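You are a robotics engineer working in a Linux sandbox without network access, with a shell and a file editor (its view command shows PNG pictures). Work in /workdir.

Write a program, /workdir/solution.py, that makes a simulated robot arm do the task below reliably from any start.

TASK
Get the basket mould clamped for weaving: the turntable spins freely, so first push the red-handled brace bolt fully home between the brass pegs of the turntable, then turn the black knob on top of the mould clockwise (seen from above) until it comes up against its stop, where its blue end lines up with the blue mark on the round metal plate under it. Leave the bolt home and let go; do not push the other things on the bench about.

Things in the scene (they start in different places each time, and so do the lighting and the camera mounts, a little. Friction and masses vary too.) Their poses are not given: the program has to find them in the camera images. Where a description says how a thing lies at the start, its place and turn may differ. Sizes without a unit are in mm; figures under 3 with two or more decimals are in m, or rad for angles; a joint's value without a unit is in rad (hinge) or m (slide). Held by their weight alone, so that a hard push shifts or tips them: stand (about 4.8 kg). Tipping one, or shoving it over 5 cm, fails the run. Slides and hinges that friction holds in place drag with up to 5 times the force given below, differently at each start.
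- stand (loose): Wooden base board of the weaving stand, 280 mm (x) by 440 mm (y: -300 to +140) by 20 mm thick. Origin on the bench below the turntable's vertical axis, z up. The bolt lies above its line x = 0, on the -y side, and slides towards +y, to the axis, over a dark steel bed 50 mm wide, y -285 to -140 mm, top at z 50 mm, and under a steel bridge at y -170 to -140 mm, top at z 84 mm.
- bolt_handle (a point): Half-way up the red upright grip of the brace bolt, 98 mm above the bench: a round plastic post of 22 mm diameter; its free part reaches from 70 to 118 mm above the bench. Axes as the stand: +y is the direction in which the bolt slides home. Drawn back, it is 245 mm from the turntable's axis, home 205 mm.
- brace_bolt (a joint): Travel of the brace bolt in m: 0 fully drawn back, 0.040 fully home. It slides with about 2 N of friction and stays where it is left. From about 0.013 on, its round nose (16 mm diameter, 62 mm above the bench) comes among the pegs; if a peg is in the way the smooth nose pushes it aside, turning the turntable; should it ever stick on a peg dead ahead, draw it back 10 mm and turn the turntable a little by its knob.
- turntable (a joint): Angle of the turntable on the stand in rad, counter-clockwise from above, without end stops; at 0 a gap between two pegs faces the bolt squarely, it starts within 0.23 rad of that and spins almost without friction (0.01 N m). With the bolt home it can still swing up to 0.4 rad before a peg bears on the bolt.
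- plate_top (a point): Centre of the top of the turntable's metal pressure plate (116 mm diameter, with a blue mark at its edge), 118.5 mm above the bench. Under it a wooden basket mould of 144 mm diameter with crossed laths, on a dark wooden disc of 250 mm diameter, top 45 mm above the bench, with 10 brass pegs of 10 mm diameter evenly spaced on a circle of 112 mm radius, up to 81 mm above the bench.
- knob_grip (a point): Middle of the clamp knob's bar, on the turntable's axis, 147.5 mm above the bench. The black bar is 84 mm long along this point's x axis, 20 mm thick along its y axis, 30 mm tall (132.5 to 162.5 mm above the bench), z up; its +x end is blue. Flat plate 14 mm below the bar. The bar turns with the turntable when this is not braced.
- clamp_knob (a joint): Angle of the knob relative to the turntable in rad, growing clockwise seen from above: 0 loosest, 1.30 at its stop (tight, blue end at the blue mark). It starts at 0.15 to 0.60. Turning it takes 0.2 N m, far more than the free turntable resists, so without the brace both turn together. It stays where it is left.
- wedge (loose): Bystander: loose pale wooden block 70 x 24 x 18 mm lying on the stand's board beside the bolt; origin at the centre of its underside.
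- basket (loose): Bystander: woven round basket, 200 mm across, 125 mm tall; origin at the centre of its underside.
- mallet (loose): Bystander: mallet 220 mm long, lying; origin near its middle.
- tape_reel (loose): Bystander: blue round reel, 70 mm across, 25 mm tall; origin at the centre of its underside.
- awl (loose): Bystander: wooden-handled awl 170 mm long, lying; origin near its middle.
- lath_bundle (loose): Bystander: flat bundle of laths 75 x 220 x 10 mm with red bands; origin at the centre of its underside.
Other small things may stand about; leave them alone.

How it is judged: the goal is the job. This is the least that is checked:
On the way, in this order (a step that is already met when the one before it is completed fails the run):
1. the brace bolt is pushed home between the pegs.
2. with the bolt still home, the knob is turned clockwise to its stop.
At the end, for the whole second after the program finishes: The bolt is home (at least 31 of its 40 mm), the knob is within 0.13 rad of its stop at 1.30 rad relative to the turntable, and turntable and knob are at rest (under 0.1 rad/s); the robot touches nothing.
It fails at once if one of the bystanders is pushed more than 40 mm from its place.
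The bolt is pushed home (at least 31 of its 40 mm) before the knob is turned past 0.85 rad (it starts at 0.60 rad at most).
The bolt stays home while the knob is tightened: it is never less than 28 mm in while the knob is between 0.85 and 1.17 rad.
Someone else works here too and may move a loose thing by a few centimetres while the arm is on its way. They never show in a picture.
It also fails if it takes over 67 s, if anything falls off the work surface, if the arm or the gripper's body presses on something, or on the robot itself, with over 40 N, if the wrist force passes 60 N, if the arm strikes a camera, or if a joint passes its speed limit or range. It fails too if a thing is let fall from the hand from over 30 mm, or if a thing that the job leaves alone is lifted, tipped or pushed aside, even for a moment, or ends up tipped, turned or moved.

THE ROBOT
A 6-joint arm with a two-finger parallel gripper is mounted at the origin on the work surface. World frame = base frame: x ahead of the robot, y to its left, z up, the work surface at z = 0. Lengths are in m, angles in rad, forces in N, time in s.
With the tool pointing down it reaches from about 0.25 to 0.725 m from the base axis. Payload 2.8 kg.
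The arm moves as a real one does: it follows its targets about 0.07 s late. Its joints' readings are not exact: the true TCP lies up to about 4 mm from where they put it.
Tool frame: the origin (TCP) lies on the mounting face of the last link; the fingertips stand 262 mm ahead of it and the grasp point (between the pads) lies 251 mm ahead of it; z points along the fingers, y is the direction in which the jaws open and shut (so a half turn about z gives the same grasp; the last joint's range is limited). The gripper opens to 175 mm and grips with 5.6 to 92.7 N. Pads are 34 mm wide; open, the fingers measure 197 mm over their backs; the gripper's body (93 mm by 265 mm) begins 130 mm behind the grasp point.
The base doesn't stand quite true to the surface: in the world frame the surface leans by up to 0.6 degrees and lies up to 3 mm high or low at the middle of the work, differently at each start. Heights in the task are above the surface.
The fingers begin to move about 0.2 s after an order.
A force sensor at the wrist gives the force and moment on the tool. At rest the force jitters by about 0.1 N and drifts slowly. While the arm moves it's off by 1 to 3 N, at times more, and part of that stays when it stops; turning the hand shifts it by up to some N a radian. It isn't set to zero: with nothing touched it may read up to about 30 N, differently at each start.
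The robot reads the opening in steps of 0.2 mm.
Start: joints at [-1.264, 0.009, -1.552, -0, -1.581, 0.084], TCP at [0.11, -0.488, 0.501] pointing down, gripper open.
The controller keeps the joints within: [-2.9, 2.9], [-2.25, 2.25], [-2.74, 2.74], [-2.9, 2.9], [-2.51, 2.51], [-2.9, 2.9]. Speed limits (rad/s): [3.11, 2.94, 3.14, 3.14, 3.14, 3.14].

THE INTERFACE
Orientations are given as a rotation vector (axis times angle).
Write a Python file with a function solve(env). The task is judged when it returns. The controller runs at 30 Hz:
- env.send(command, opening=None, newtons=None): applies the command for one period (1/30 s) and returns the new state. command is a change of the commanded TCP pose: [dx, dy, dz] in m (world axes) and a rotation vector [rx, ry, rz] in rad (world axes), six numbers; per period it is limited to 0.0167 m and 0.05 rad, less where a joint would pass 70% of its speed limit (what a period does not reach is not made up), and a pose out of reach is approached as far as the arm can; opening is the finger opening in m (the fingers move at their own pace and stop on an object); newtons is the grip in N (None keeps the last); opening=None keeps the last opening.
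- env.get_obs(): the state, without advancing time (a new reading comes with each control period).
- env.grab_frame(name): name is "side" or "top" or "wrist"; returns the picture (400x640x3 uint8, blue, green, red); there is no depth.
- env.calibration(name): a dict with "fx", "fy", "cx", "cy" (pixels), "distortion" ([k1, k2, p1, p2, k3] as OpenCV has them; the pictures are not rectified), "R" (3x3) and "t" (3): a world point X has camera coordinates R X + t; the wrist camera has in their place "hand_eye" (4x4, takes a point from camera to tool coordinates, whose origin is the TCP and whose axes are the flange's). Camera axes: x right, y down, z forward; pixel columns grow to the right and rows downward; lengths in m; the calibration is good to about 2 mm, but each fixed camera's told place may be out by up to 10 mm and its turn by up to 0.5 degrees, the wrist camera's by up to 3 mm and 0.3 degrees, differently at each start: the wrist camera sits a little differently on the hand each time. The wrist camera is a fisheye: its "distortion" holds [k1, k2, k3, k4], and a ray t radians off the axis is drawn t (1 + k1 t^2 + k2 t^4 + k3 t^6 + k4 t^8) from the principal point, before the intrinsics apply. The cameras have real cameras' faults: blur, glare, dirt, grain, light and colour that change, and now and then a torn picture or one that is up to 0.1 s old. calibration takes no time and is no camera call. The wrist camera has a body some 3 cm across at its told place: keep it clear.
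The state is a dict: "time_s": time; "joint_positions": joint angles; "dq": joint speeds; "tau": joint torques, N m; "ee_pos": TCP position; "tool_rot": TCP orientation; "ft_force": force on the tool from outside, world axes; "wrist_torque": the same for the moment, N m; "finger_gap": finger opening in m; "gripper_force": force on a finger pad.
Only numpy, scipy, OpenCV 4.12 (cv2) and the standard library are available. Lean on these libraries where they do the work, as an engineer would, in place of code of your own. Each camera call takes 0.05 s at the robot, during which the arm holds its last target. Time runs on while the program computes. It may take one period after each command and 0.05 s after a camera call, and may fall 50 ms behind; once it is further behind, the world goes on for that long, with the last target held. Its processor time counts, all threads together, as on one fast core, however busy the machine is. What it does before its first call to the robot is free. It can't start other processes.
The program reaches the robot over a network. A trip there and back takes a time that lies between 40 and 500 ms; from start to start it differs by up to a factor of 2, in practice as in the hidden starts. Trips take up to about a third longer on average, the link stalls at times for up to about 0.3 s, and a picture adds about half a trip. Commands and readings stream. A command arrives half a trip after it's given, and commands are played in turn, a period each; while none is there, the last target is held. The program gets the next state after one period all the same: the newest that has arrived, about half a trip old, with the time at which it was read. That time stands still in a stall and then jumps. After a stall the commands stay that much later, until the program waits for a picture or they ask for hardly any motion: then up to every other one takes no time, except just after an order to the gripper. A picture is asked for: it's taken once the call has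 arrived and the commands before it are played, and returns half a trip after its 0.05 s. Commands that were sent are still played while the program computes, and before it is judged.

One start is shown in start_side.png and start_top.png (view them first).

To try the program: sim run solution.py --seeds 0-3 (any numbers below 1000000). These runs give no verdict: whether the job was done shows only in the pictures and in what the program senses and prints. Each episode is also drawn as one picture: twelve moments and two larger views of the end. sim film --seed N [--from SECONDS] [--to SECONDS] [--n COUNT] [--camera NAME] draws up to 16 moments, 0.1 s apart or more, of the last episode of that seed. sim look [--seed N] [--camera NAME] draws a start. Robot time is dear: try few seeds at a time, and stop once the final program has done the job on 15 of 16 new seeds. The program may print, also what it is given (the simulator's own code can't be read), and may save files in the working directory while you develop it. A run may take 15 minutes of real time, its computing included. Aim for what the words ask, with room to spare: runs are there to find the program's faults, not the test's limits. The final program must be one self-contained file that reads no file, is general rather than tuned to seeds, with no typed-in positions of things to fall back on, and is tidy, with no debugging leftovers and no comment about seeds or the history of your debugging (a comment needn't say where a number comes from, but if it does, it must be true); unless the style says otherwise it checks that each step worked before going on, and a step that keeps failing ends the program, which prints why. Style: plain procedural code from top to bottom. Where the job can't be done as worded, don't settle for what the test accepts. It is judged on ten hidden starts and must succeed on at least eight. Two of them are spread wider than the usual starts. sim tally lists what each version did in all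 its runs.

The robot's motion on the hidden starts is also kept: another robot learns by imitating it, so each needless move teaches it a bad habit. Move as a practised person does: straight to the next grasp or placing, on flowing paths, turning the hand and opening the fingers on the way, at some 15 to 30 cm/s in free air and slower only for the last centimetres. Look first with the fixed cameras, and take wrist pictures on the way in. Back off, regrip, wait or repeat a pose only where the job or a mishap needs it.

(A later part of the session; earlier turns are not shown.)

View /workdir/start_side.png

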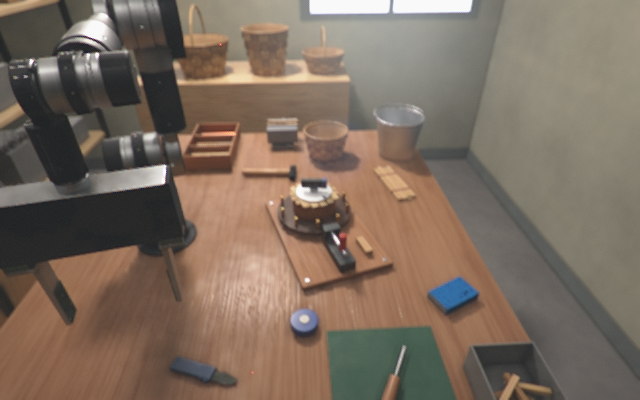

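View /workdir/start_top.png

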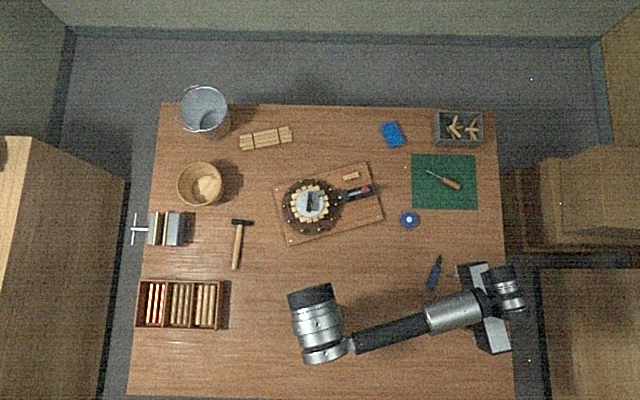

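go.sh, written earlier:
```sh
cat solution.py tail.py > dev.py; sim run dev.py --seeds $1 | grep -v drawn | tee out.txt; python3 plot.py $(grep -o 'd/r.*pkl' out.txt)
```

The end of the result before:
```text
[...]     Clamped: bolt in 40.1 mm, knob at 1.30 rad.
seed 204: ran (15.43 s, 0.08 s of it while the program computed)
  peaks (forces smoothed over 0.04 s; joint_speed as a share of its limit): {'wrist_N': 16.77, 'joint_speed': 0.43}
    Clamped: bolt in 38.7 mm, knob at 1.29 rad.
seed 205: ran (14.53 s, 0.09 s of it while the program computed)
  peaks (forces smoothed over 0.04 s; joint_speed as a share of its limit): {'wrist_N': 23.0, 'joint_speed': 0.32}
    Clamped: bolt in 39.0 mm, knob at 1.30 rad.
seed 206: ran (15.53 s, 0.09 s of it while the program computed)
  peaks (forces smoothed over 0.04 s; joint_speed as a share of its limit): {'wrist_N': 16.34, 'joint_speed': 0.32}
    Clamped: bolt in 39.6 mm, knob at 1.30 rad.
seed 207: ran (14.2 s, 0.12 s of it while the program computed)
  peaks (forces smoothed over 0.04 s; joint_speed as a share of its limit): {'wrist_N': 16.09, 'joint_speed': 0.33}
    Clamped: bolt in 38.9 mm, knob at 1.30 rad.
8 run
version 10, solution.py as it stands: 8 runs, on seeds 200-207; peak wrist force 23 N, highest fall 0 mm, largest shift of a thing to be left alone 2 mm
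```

```bash
cd /workdir; sim run solution.py --seeds 208-215 | grep -v -e drawn -e printed; sim tally | tail -1; python3 - <<'E'
import glob,cv2,numpy as np
im=[cv2.resize(cv2.imread(glob.glob('pics/film_*_%d.png'%s)[0])[745:955,205:415],None,fx=2,fy=2,interpolation=cv2.INTER_CUBIC) for s in range(200,216)]
cv2.imwrite('m.png',np.vstack([np.hstack(im[i:i+4]) for i in range(0,16,4)]))
E
```

View /workdir/m.png

```bash
cd /workdir; sed -n '1,45p;270,500p' solution.py; grep -n -i -e seed -e 'open(' -e pickle solution.py
```

```text
seed 208: ran (14.7 s, 0.15 s of it while the program computed)
  peaks (forces smoothed over 0.04 s; joint_speed as a share of its limit): {'wrist_N': 14.23, 'joint_speed': 0.36}
    Clamped: bolt in 39.3 mm, knob at 1.29 rad.
seed 209: ran (15.65 s, 0.1 s of it while the program computed)
  peaks (forces smoothed over 0.04 s; joint_speed as a share of its limit): {'wrist_N': 26.85, 'joint_speed': 0.44}
    Clamped: bolt in 38.8 mm, knob at 1.29 rad.
seed 210: ran (14.51 s, 0.15 s of it while the program computed)
  peaks (forces smoothed over 0.04 s; joint_speed as a share of its limit): {'wrist_N': 16.49, 'joint_speed': 0.46}
    Clamped: bolt in 39.7 mm, knob at 1.29 rad.
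seed 211: ran (14.87 s, 0.1 s of it while the program computed)
  peaks (forces smoothed over 0.04 s; joint_speed as a share of its limit): {'wrist_N': 18.3, 'joint_speed': 0.5}
    Clamped: bolt in 39.1 mm, knob at 1.30 rad.
seed 212: ran (15.34 s, 0.15 s of it while the program computed)
  peaks (forces smoothed over 0.04 s; joint_speed as a share of its limit): {'wrist_N': 15.57, 'joint_speed': 0.34}
    Clamped: bolt in 39.3 mm, knob at 1.30 rad.
seed 213: ran (14.26 s, 0.2 s of it while the program computed)
  peaks (forces smoothed over 0.04 s; joint_speed as a share of its limit): {'wrist_N': 15.69, 'joint_speed': 0.51}
    Clamped: bolt in 39.1 mm, knob at 1.30 rad.
seed 214: ran (15.91 s, 0.16 s of it while the program computed)
  peaks (forces smoothed over 0.04 s; joint_speed as a share of its limit): {'wrist_N': 13.75, 'joint_speed': 0.47}
    Clamped: bolt in 38.9 mm, knob at 1.29 rad.
seed 215: ran (15.3 s, 0.1 s of it while the program computed)
  peaks (forces smoothed over 0.04 s; joint_speed as a share of its limit): {'wrist_N': 14.48, 'joint_speed': 0.32}
    Clamped: bolt in 37.9 mm, knob at 1.29 rad.
8 run
version 10, solution.py as it stands: 16 runs, on seeds 200-215; peak wrist force 27 N, highest fall 0 mm, largest shift of a thing to be left alone 7 mm
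```

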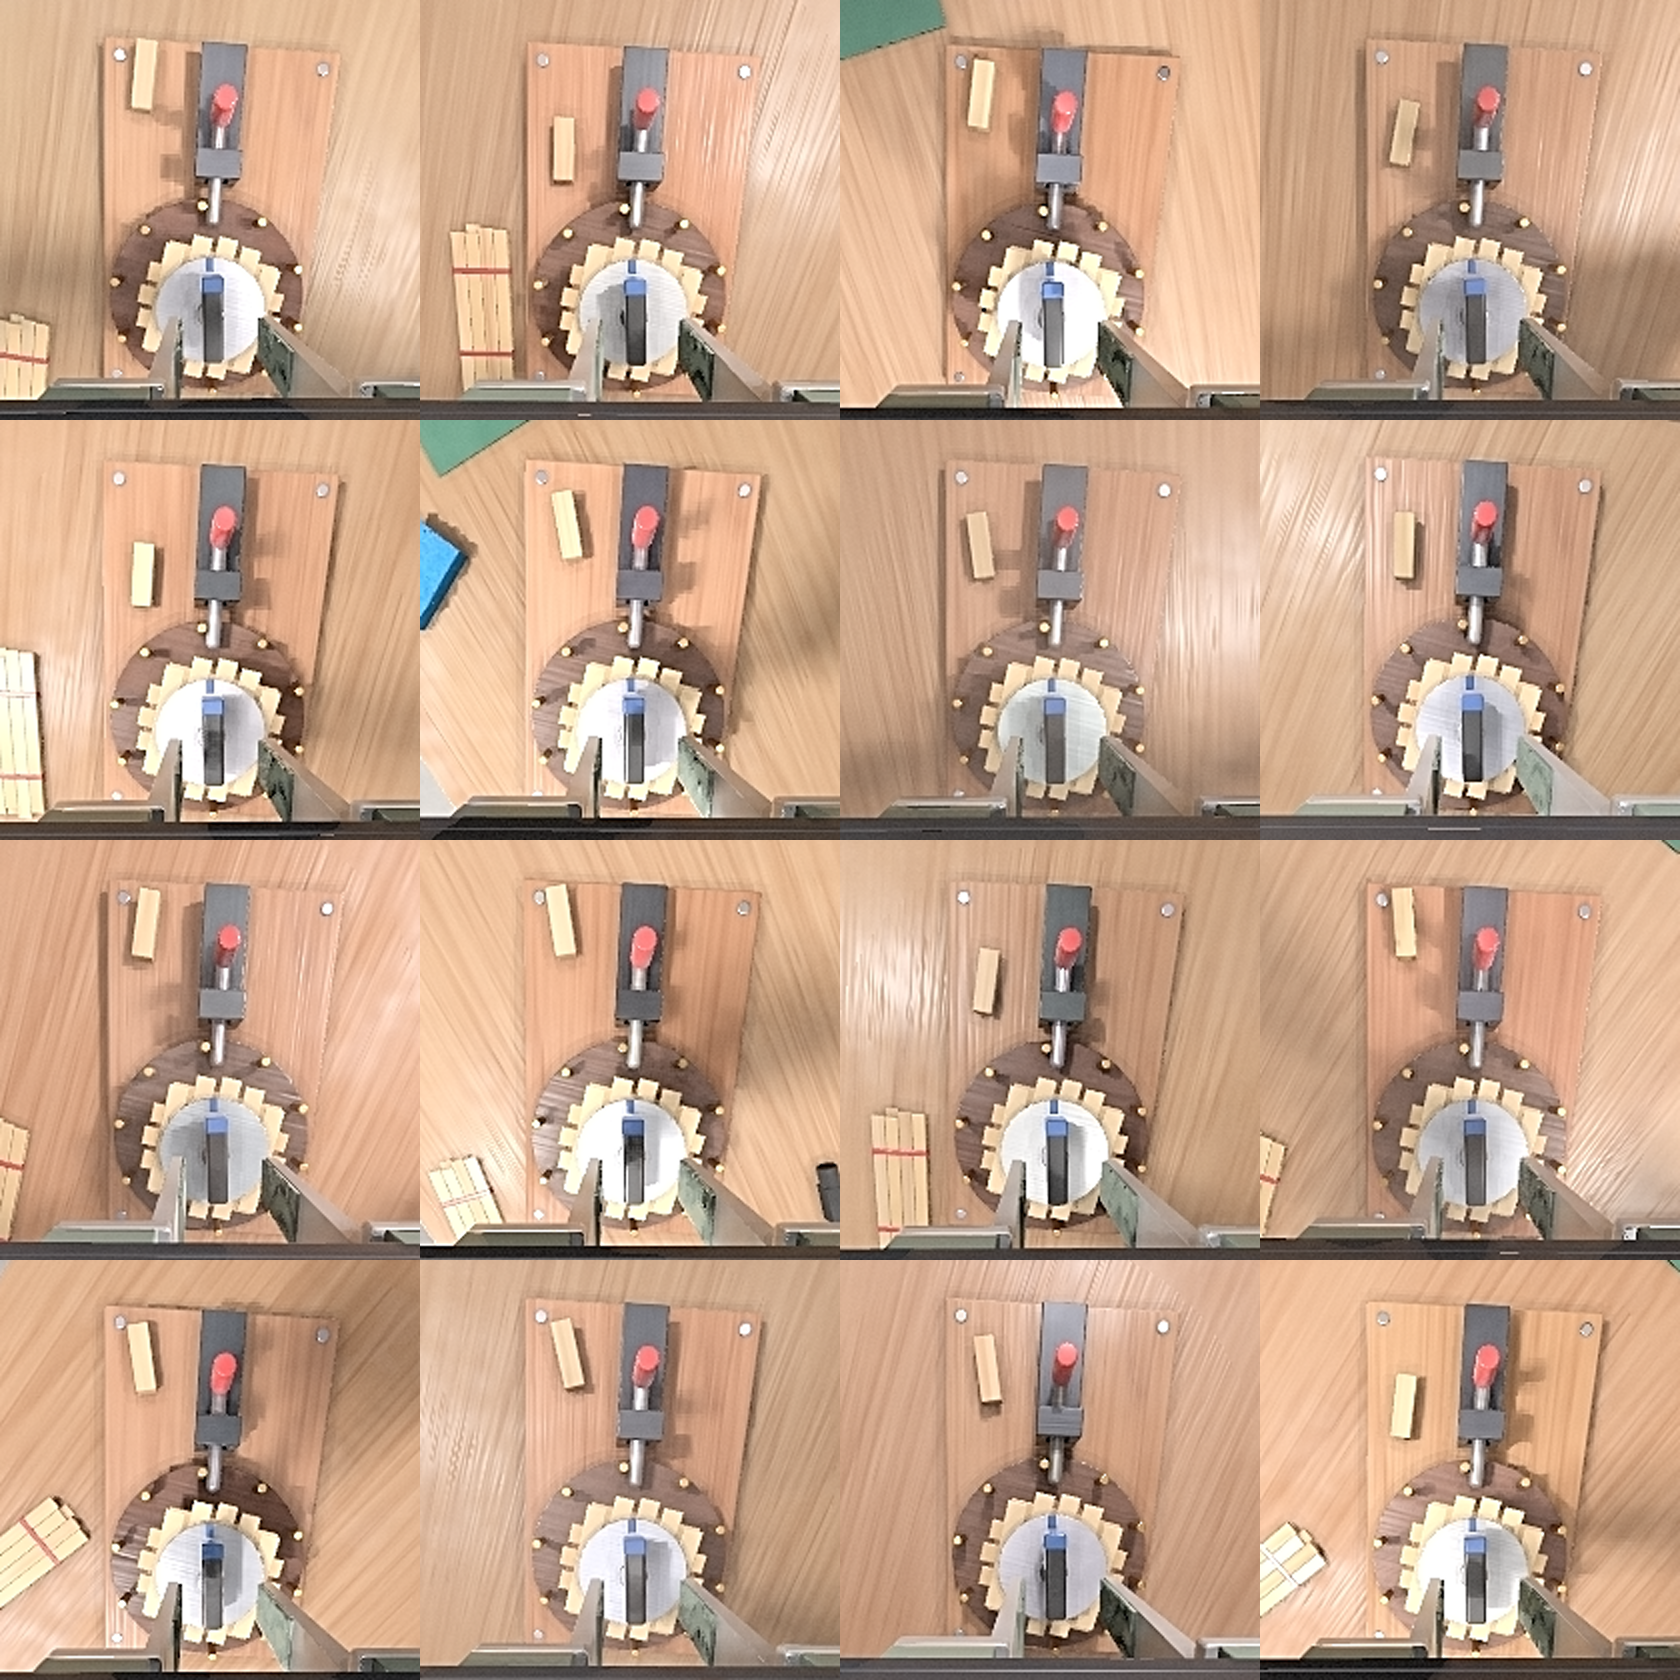

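```text
"""Clamp the basket mould: push the brace bolt home, then turn the knob to its stop.

The fixed cameras give the stand's rough place. Wrist pictures, to whose edges the
stand's dimensions are fitted, give the exact one and show whether each step worked.
A pose is [x, y, z, yaw]; the hand's is that of the point between its fingertips.
"""
import cv2
import numpy as np
from scipy.optimize import least_squares
from scipy.spatial.transform import Rotation

# The robot
PERIOD = 1 / 30
TIP = 0.262
PAD_HALF_WIDTH = 0.017
WRIST_RANGE = 2.86
TURN_RATE = 1.3
BODY_ROW = 275  # the gripper's body hides the wrist picture below this row

# The stand, in its own frame
PLATE_R, PLATE_Z = 0.058, 0.1185
BED_X, BED_END, BED_Z = 0.025, -0.285, 0.050
HANDLE_R, HANDLE_Z, HANDLE_BACK = 0.011, 0.118, -0.245
BOLT_TRAVEL = 0.040
PEG_CIRCLE, PEG_Z, PEG_PITCH = 0.112, 0.081, np.pi / 5
KNOB_STOP = 1.30
PLAY = PEG_PITCH / 2 - np.arcsin(0.013 / PEG_CIRCLE)  # swing until a peg meets the bolt

# The job
OPENING, KNOB_OPENING = 0.060, 0.036
ABOVE_HANDLE, PUSH_START_Z, PUSH_END_Z = 0.150, 0.106, 0.098
ABOVE_KNOB, GRIP_Z = 0.195, 0.143  # the fingertips stay clear of the hub under the bar
GRIP_FORCE = 50.0
FAST, NEAR, PUSH, CREEP, FEEL = 0.28, 0.15, 0.06, 0.025, 0.007  # m/s
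LEVER = 0.15  # in timing a move, a radian of turn counts as this many metres
BUMP_FORCE, PUSH_LIMIT, JAM_TORQUE = 18.0, 15.0, 1.5
PUSH_PAST = 0.008  # the most the hand goes on while feeling for the bolt's stop
TURN_PAST = 0.015  # what the grip gives; more would turn the stand on the bench
BOLT_HOME, KNOB_TIGHT = 0.036, KNOB_STOP - 0.06
TRIES = 3


# ---------------------------------------------------------------- geometry and pictures

def rz(angle):
    pegs = PEG_CIRCLE * unit(np.arange(10) * PEG_PITCH) + [0, 0, PEG_Z]
    table_yaw = swings[sweep(maps["brass"], cam, pegs, stand[:3], swings).argmax()]
    yaws = table_yaw - np.arange(-0.2, KNOB_STOP + 0.3, 0.02)
    bar = patch(np.linspace(-0.038, 0.038, 14), (-0.008, 0, 0.008), 0.15)
    blue_end = patch((0.03, 0.034, 0.038), (-0.008, 0, 0.008), 0.16)
    score = (sweep(maps["dark"], cam, bar, stand[:3], yaws)
             + sweep(maps["cool"], cam, blue_end, stand[:3], yaws))
    params, quality = fit_edges(maps, cam, lambda p: knob_outline(np.r_[p[:2], stand[2]], p[2], cam["eye"]),
                                [*stand[:2], yaws[score.argmax()]], [0.002, 0.002, 0.2])
    return table_yaw - stand[3], table_yaw - params[2], params[2], quality


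def measure_scene(picture, obs, calib, hand, guess):
    """What one wrist picture shows, and how clearly each part of it was seen."""
    maps = colour_maps(picture)
    if not hand["shift_known"]:
        # Where the finger pad appears tells how the camera really sits on the hand.
        shift, quality = fit_edges(maps, wrist_camera(calib, np.zeros(3), np.zeros(3), (0, 0)),
                                   lambda p: pad_outline(p, obs["finger_gap"]), (0, 0), [0.003, 0.003])
        if quality > 0.5:
            hand.update(shift=np.clip(shift, -0.004, 0.004), shift_known=True)
    cam = wrist_camera(calib, obs["ee_pos"], obs["tool_rot"], hand["shift"])
    scene, clear = {}, {}
    scene["stand"], clear["stand"] = measure_stand(maps, cam, guess)
    scene["bolt"], clear["bolt"] = measure_bolt(maps, cam, scene["stand"])
    scene["table"], scene["knob"], scene["bar_yaw"], clear["knob"] = measure_knob(maps, cam, scene["stand"])
    return scene, clear


# ---------------------------------------------------------------- motion

def hand_pose(obs, near_yaw=0.0):
    tool = Rotation.from_rotvec(obs["tool_rot"]).as_matrix()
    yaw = near_yaw + wrap(np.arctan2(tool[1, 0], tool[0, 0]) - near_yaw)
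    return np.r_[obs["ee_pos"] + TIP * tool[:, 2], yaw]


def move(env, hand, legs, stop=None, opening=None, blend=0.4):
    """Flow through legs of (pose, speed), blending one into the next.

    Returns the state at which stop(state) cut the move short, or None.
    """
    steps, start = [], hand["pose"]
    for pose, speed in legs:
        delta = pose - start
        seconds = max(np.linalg.norm(delta * [1, 1, 1, LEVER]) / speed, abs(delta[3]) / TURN_RATE)
        count = int(seconds / PERIOD) + 1
        steps += [delta / count] * count
        start = pose
    window = np.hanning(int(blend / PERIOD) + 2)[1:-1]
    for step in np.apply_along_axis(np.convolve, 0, np.array(steps), window / window.sum()):
        obs = env.send(np.r_[step[:3], 0, 0, step[3]], opening)
        hand["pose"] = hand["pose"] + step
        if stop and stop(obs):
            return obs
    return None


def move_fingers(env, openings, done):
    """Order one opening each period until done(state); False if that never comes."""
    return any(done(env.send(np.zeros(6), opening, GRIP_FORCE)) for opening in openings)


def at_height(hand, stand, z):
    return np.r_[hand["pose"][:2], stand[2] + z, hand["pose"][3]]


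def astride_handle(stand, travel, z):
    """Pose that puts the rear pad where the back of the handle is at this travel of the bolt."""
    return on_stand(stand, HANDLE_BACK + travel - HANDLE_R + OPENING / 2, z)


# ---------------------------------------------------------------- the steps of the job

def look(env, hand, guess, need):
    """Measure the scene, rising for another view while it is unclear; None if it stays so."""
    for attempt in range(TRIES):
        if attempt:
            move(env, hand, [(hand["pose"] + [-0.02, 0, 0.03, 0], NEAR)])
        for _ in range(2):
            env.send(np.zeros(6))
        picture = env.grab_frame("wrist")
        obs = env.get_obs()
        reached = hand_pose(obs, hand["pose"][3])
        if np.linalg.norm((reached - hand["pose"]) * [1, 1, 1, LEVER]) > 0.005:
            hand["pose"] = reached  # the arm fell short at the edge of its range
        scene, clear = measure_scene(picture, obs, env.calibration("wrist"), hand, guess)
        if all(clear[part] > 0.4 for part in ("stand", *need)):
            return scene
    return None


def go_to_handle(env, hand, stand, travel):
    """Arc in from above the knob's height to just above the handle."""
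    end = astride_handle(stand, travel - 0.012, ABOVE_HANDLE)
    via = end + 0.25 * (hand["pose"] - end)
    via[2] = stand[2] + ABOVE_KNOB
    move(env, hand, [(via, FAST), (end, FAST)], opening=OPENING, blend=0.7)


def push_bolt(env, hand, scene):
    """Drop astride the handle and push until its stop is felt; if it sticks, draw it back 10 mm.

    The pad slides down as it pushes, so that its friction presses the stand onto the bench.
    """
    stand = scene["stand"]
    along = rz(stand[3])[:, 1]
    zero = env.get_obs()["ft_force"].copy()
    sliding = [0.0]

    def travel(obs):
        return (hand_pose(obs) - astride_handle(stand, 0, 0))[:3] @ along

    def resisted(obs):
        if travel(obs) < BOLT_TRAVEL - 0.005:
            sliding.append(obs["gripper_force"])
        elif obs["gripper_force"] > np.median(sliding[-5:]) + 0.4:
            return True
        force = obs["ft_force"] - zero
        return -force @ along > PUSH_LIMIT or force[2] > BUMP_FORCE

    stopped = move(env, hand,
                   [(astride_handle(stand, scene["bolt"] - 0.012, HANDLE_Z + 0.015), NEAR),
                    (astride_handle(stand, scene["bolt"] - 0.009, PUSH_START_Z), NEAR),
                    (astride_handle(stand, BOLT_TRAVEL - 0.001, PUSH_END_Z + 0.001), PUSH),
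                    (astride_handle(stand, BOLT_TRAVEL + PUSH_PAST, PUSH_END_Z), FEEL)], resisted)
    if stopped and 0.010 < travel(stopped) < 0.025:
        slack = OPENING - 2 * HANDLE_R
        move(env, hand, [(astride_handle(stand, travel(stopped) - 0.010 - slack, PUSH_START_Z), PUSH)])
        move(env, hand, [(astride_handle(stand, travel(stopped) - 0.020, PUSH_START_Z), NEAR)])


def go_to_knob(env, hand, scene):
    """Ease off the handle and arc over to the knob, turning the hand along its bar."""
    stand = scene["stand"]
    back = np.r_[-0.014 * rz(stand[3])[:, 1], 0]
    move(env, hand, [(hand["pose"] + back, PUSH),
                     (at_height(hand, stand, HANDLE_Z + 0.02) + back, FAST),
                     (on_stand(stand, -0.12, ABOVE_KNOB), FAST),
                     (on_stand(stand, 0, ABOVE_KNOB, scene["bar_yaw"]), FAST)])


def turn_knob(env, hand, scene, turn):
    """Grip the knob's bar, turn it by the angle (clockwise is negative), let go and rise."""
    stand, yaw = scene["stand"], scene["bar_yaw"]
    last_joint = env.get_obs()["joint_positions"][5] - (yaw + turn - hand["pose"][3])
    other_way_round = last_joint > WRIST_RANGE
    if other_way_round:
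        yaw += np.pi
        move(env, hand, [(on_stand(stand, 0, ABOVE_KNOB, yaw), FAST)])

    torques = []

    def jammed(obs):  # the reading drifts as the hand turns, so only a quick rise counts
        torques.append(obs["wrist_torque"][2])
        return np.ptp(torques[-8:]) > JAM_TORQUE

    zero = env.get_obs()["ft_force"][2]
    closing = np.maximum(KNOB_OPENING - 0.0018 * np.arange(1, 60), 0)
    if move(env, hand, [(on_stand(stand, 0, ABOVE_KNOB - 0.02, yaw), NEAR),
                        (on_stand(stand, 0, GRIP_Z, yaw), NEAR)],
            lambda obs: obs["ft_force"][2] - zero > BUMP_FORCE, KNOB_OPENING):
        print("The fingers met something on the way down to the knob.")
    elif not move_fingers(env, closing,
                          lambda obs: obs["gripper_force"] > 15 and 0.016 < obs["finger_gap"] < 0.024):
        print("The fingers did not close on the knob's bar.")
    else:
        move(env, hand, [(on_stand(stand, 0, GRIP_Z, yaw + 0.96 * turn), NEAR),
                         (on_stand(stand, 0, GRIP_Z, yaw + turn), CREEP)], jammed)
    move_fingers(env, [OPENING] * 60, lambda obs: obs["finger_gap"] > 0.024)

    legs = [(at_height(hand, stand, ABOVE_KNOB + 0.01), NEAR)]
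    if other_way_round:  # the gripper's body would hide the bolt from the camera
        legs.append((on_stand(stand, 0, ABOVE_KNOB + 0.01), FAST))
    move(env, hand, legs)


def solve(env):
    hand = {"pose": hand_pose(env.get_obs()), "shift": (0, 0), "shift_known": False}

    # Find the stand and go to the bolt's handle.
    for _ in range(TRIES):
        stand = find_stand(env)
        go_to_handle(env, hand, stand, 0)
        scene = look(env, hand, stand, ["bolt"])
        if scene:
            break
    else:
        print("Stopped: could not find the stand and its bolt.")
        return

    # Push the bolt home; the picture taken above the knob shows whether it got there.
    for attempt in range(TRIES):
        if attempt:
            if abs(scene["table"]) > PLAY:  # a peg is in the bolt's way
                turn_knob(env, hand, scene, -scene["table"])
            go_to_handle(env, hand, scene["stand"], scene["bolt"])
            scene = look(env, hand, scene["stand"], ["bolt"])
            if not scene:
                print("Stopped: could not see the bolt clearly.")
                return
        push_bolt(env, hand, scene)
        go_to_knob(env, hand, scene)
        scene = look(env, hand, scene["stand"], ["bolt", "knob"])
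        if not scene:
            print("Stopped: could not see the bolt and the knob clearly.")
            return
        if scene["bolt"] > BOLT_HOME:
            break
    else:
        print(f"Stopped: the bolt goes in only {scene['bolt'] * 1000:.0f} mm.")
        return

    # Turn the knob: the turntable goes along until a peg meets the bolt, then the knob tightens.
    for _ in range(TRIES):
        turn_knob(env, hand, scene, -(scene["table"] + PLAY + KNOB_STOP - scene["knob"] + TURN_PAST))
        scene = look(env, hand, scene["stand"], ["bolt", "knob"])
        if not scene:
            print("Stopped: could not see whether the knob is at its stop.")
            return
        if scene["bolt"] < BOLT_HOME - 0.002:
            print(f"Stopped: the bolt has come back to {scene['bolt'] * 1000:.0f} mm.")
            return
        if scene["knob"] > KNOB_TIGHT:
            print(f"Clamped: bolt in {scene['bolt'] * 1000:.1f} mm, knob at {scene['knob']:.2f} rad.")
            return
    print(f"Stopped: the knob turns only to {scene['knob']:.2f} rad.")
```

```bash
cd /workdir; sh go.sh 209; sim tally | tail -2; python3 - $(grep -o 'd/r.*pkl' out.txt) <<'E'
import sys,pickle,cv2,numpy as np
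from solution import *
D=pickle.load(open(sys.argv[1],'rb'))
cam=wrist_camera(D['cal']['wrist'],np.zeros(3),np.zeros(3),(0,0)); z=[]
for n,im,o in D['pics'][2:5]:
    s,q=fit_edges(colour_maps(im),cam,lambda p:pad_outline(p,o['finger_gap']),(0,0),[.003,.003]); print(s,q)
    v=cv2.resize(im[205:305,330:450],None,fx=5,fy=5,interpolation=cv2.INTER_CUBIC)
    for u in project(cam,pad_outline(s,o['finger_gap'])[0][1]): cv2.circle(v,tuple(((u-[330,205])*5+2).round().astype(int).tolist()),1,(255,0,255),-1)
    z.append(v)
cv2.imwrite('m.png',np.vstack([cv2.imread('m.png'),np.hstack([p[1][:300,20:620] for p in D['pics'][2:5]]),np.hstack(z)]))
E
```

View /workdir/m.png

```text
seed 209: ran (15.92 s, 0.24 s of it while the program computed)
  peaks (forces smoothed over 0.04 s; joint_speed as a share of its limit): {'wrist_N': 26.64, 'joint_speed': 0.44}
  printed:
    d/r85754.pkl
    t4.4 sh [-0.6 -0.1] q [0.91, 0.74, 0.85, 0.55] stand [ 0.633  0.159 -0.001 -0.532] d [ -2.6   8.5  -1.2 -10. ] bolt 4.9 knob 0.481 table -0.166
    t9.3 sh [-0.6 -0.1] q [0.8, 1.0, 0.93] stand [ 0.635  0.16  -0.    -0.534] d [ 1.3  1.2  0.9 -2.8] bolt 38.4 knob 0.483 table -0.162
    t14.4 sh [-0.6 -0.1] q [0.85, 1.0, 1.0] stand [ 0.636  0.16  -0.001 -0.533] d [ 1.3  0.1 -0.3  1.8] bolt 39.0 knob 1.293 table -0.186
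    Clamped: bolt in 39.0 mm, knob at 1.29 rad.
1 run
version 10, solution.py as it stands: 16 runs, on seeds 200-215; peak wrist force 27 N, highest fall 0 mm, largest shift of a thing to be left alone 7 mm
version 11, dev.py: 1 runs, on seeds 209; peak wrist force 27 N, highest fall 0 mm, largest shift of a thing to be left alone 2 mm
[-5.73590832e-04 -6.75672225e-05] 0.9117647058823529
[ 0.00039751 -0.00112162] 0.7941176470588235
[ 0.00089224 -0.00118473] 0.8823529411764706
```

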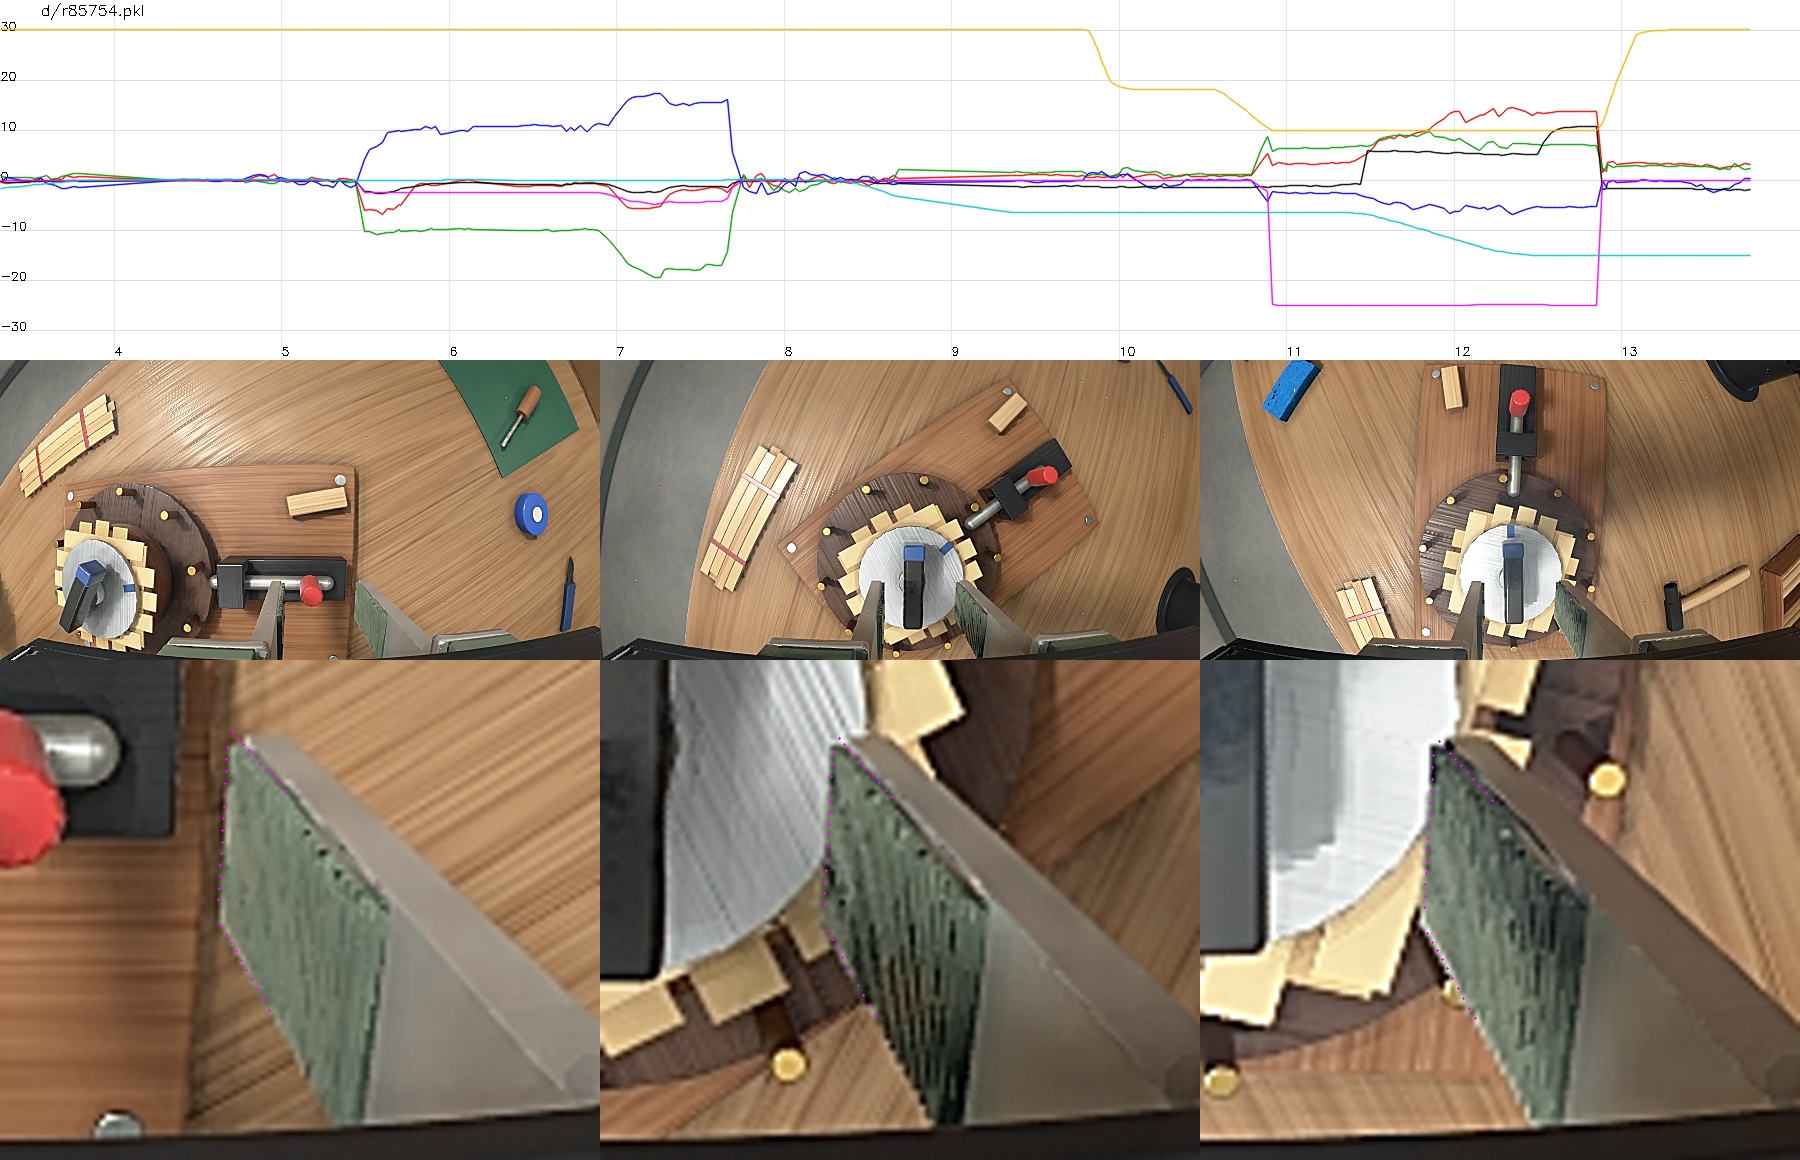

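```bash
cd /workdir; for s in 215 214 208 212 213 210 211; do sh go.sh $s; l=$(sim tally | grep 'version 11'); echo "$l"; echo "$l" | grep -qE 'alone ([5-9]|[0-9]{2}) mm' && break; done
```

View /workdir/m.png

```text
seed 215: ran (15.32 s, 0.13 s of it while the program computed)
  peaks (forces smoothed over 0.04 s; joint_speed as a share of its limit): {'wrist_N': 12.69, 'joint_speed': 0.32}
  printed:
    d/r455355.pkl
    t4.4 sh [-0.9 -0.8] q [0.88, 0.77, 0.88, 0.72] stand [ 0.512  0.033 -0.004  0.59 ] d [-3.6 -4.8 -4.3 -8.9] bolt 2.2 knob 0.188 table 0.006
    t8.3 sh [-0.9 -0.8] q [0.78, 0.88, 1.0] stand [ 0.514  0.033 -0.007  0.582] d [ 1.7 -0.3 -2.7 -7.7] bolt 37.5 knob 0.186 table 0.018
    t13.9 sh [-0.9 -0.8] q [0.83, 0.85, 0.85] stand [ 0.514  0.033 -0.008  0.576] d [-0.   0.2 -1.3 -5.8] bolt 37.8 knob 1.297 table -0.182
    Clamped: bolt in 37.8 mm, knob at 1.30 rad.
1 run
version 11, dev.py: 2 runs, on seeds 209,215; peak wrist force 27 N, highest fall 0 mm, largest shift of a thing to be left alone 4 mm
seed 214: ran (15.88 s, 0.2 s of it while the program computed)
  peaks (forces smoothed over 0.04 s; joint_speed as a share of its limit): {'wrist_N': 13.67, 'joint_speed': 0.47}
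  printed:
    d/r194074.pkl
    t4.4 sh [-4.  3.] q [0.71, 0.79, 0.69, 0.7] stand [ 0.474  0.044 -0.003  0.295] d [ -2.3  -2.1  -3.  -33.3] bolt 5.3 knob 0.532 table -0.018
    t9.1 sh [-4.  3.] q [0.5, 0.69, 1.0] stand [ 0.47   0.046 -0.003  0.29 ] d [-3.5  2.2 -0.1 -4.8] bolt 40.4 knob 0.521 table -0.014
    t14.4 sh [-4.  3.] q [0.82, 0.81, 1.0] stand [ 0.467  0.045 -0.004  0.296] d [-3.  -0.8 -1.   5.5] bolt 39.9 knob 1.290 table -0.198
    Clamped: bolt in 39.9 mm, knob at 1.29 rad.
1 run
version 11, dev.py: 3 runs, on seeds 209,214-215; peak wrist force 27 N, highest fall 0 mm, largest shift of a thing to be left alone 6 mm
```

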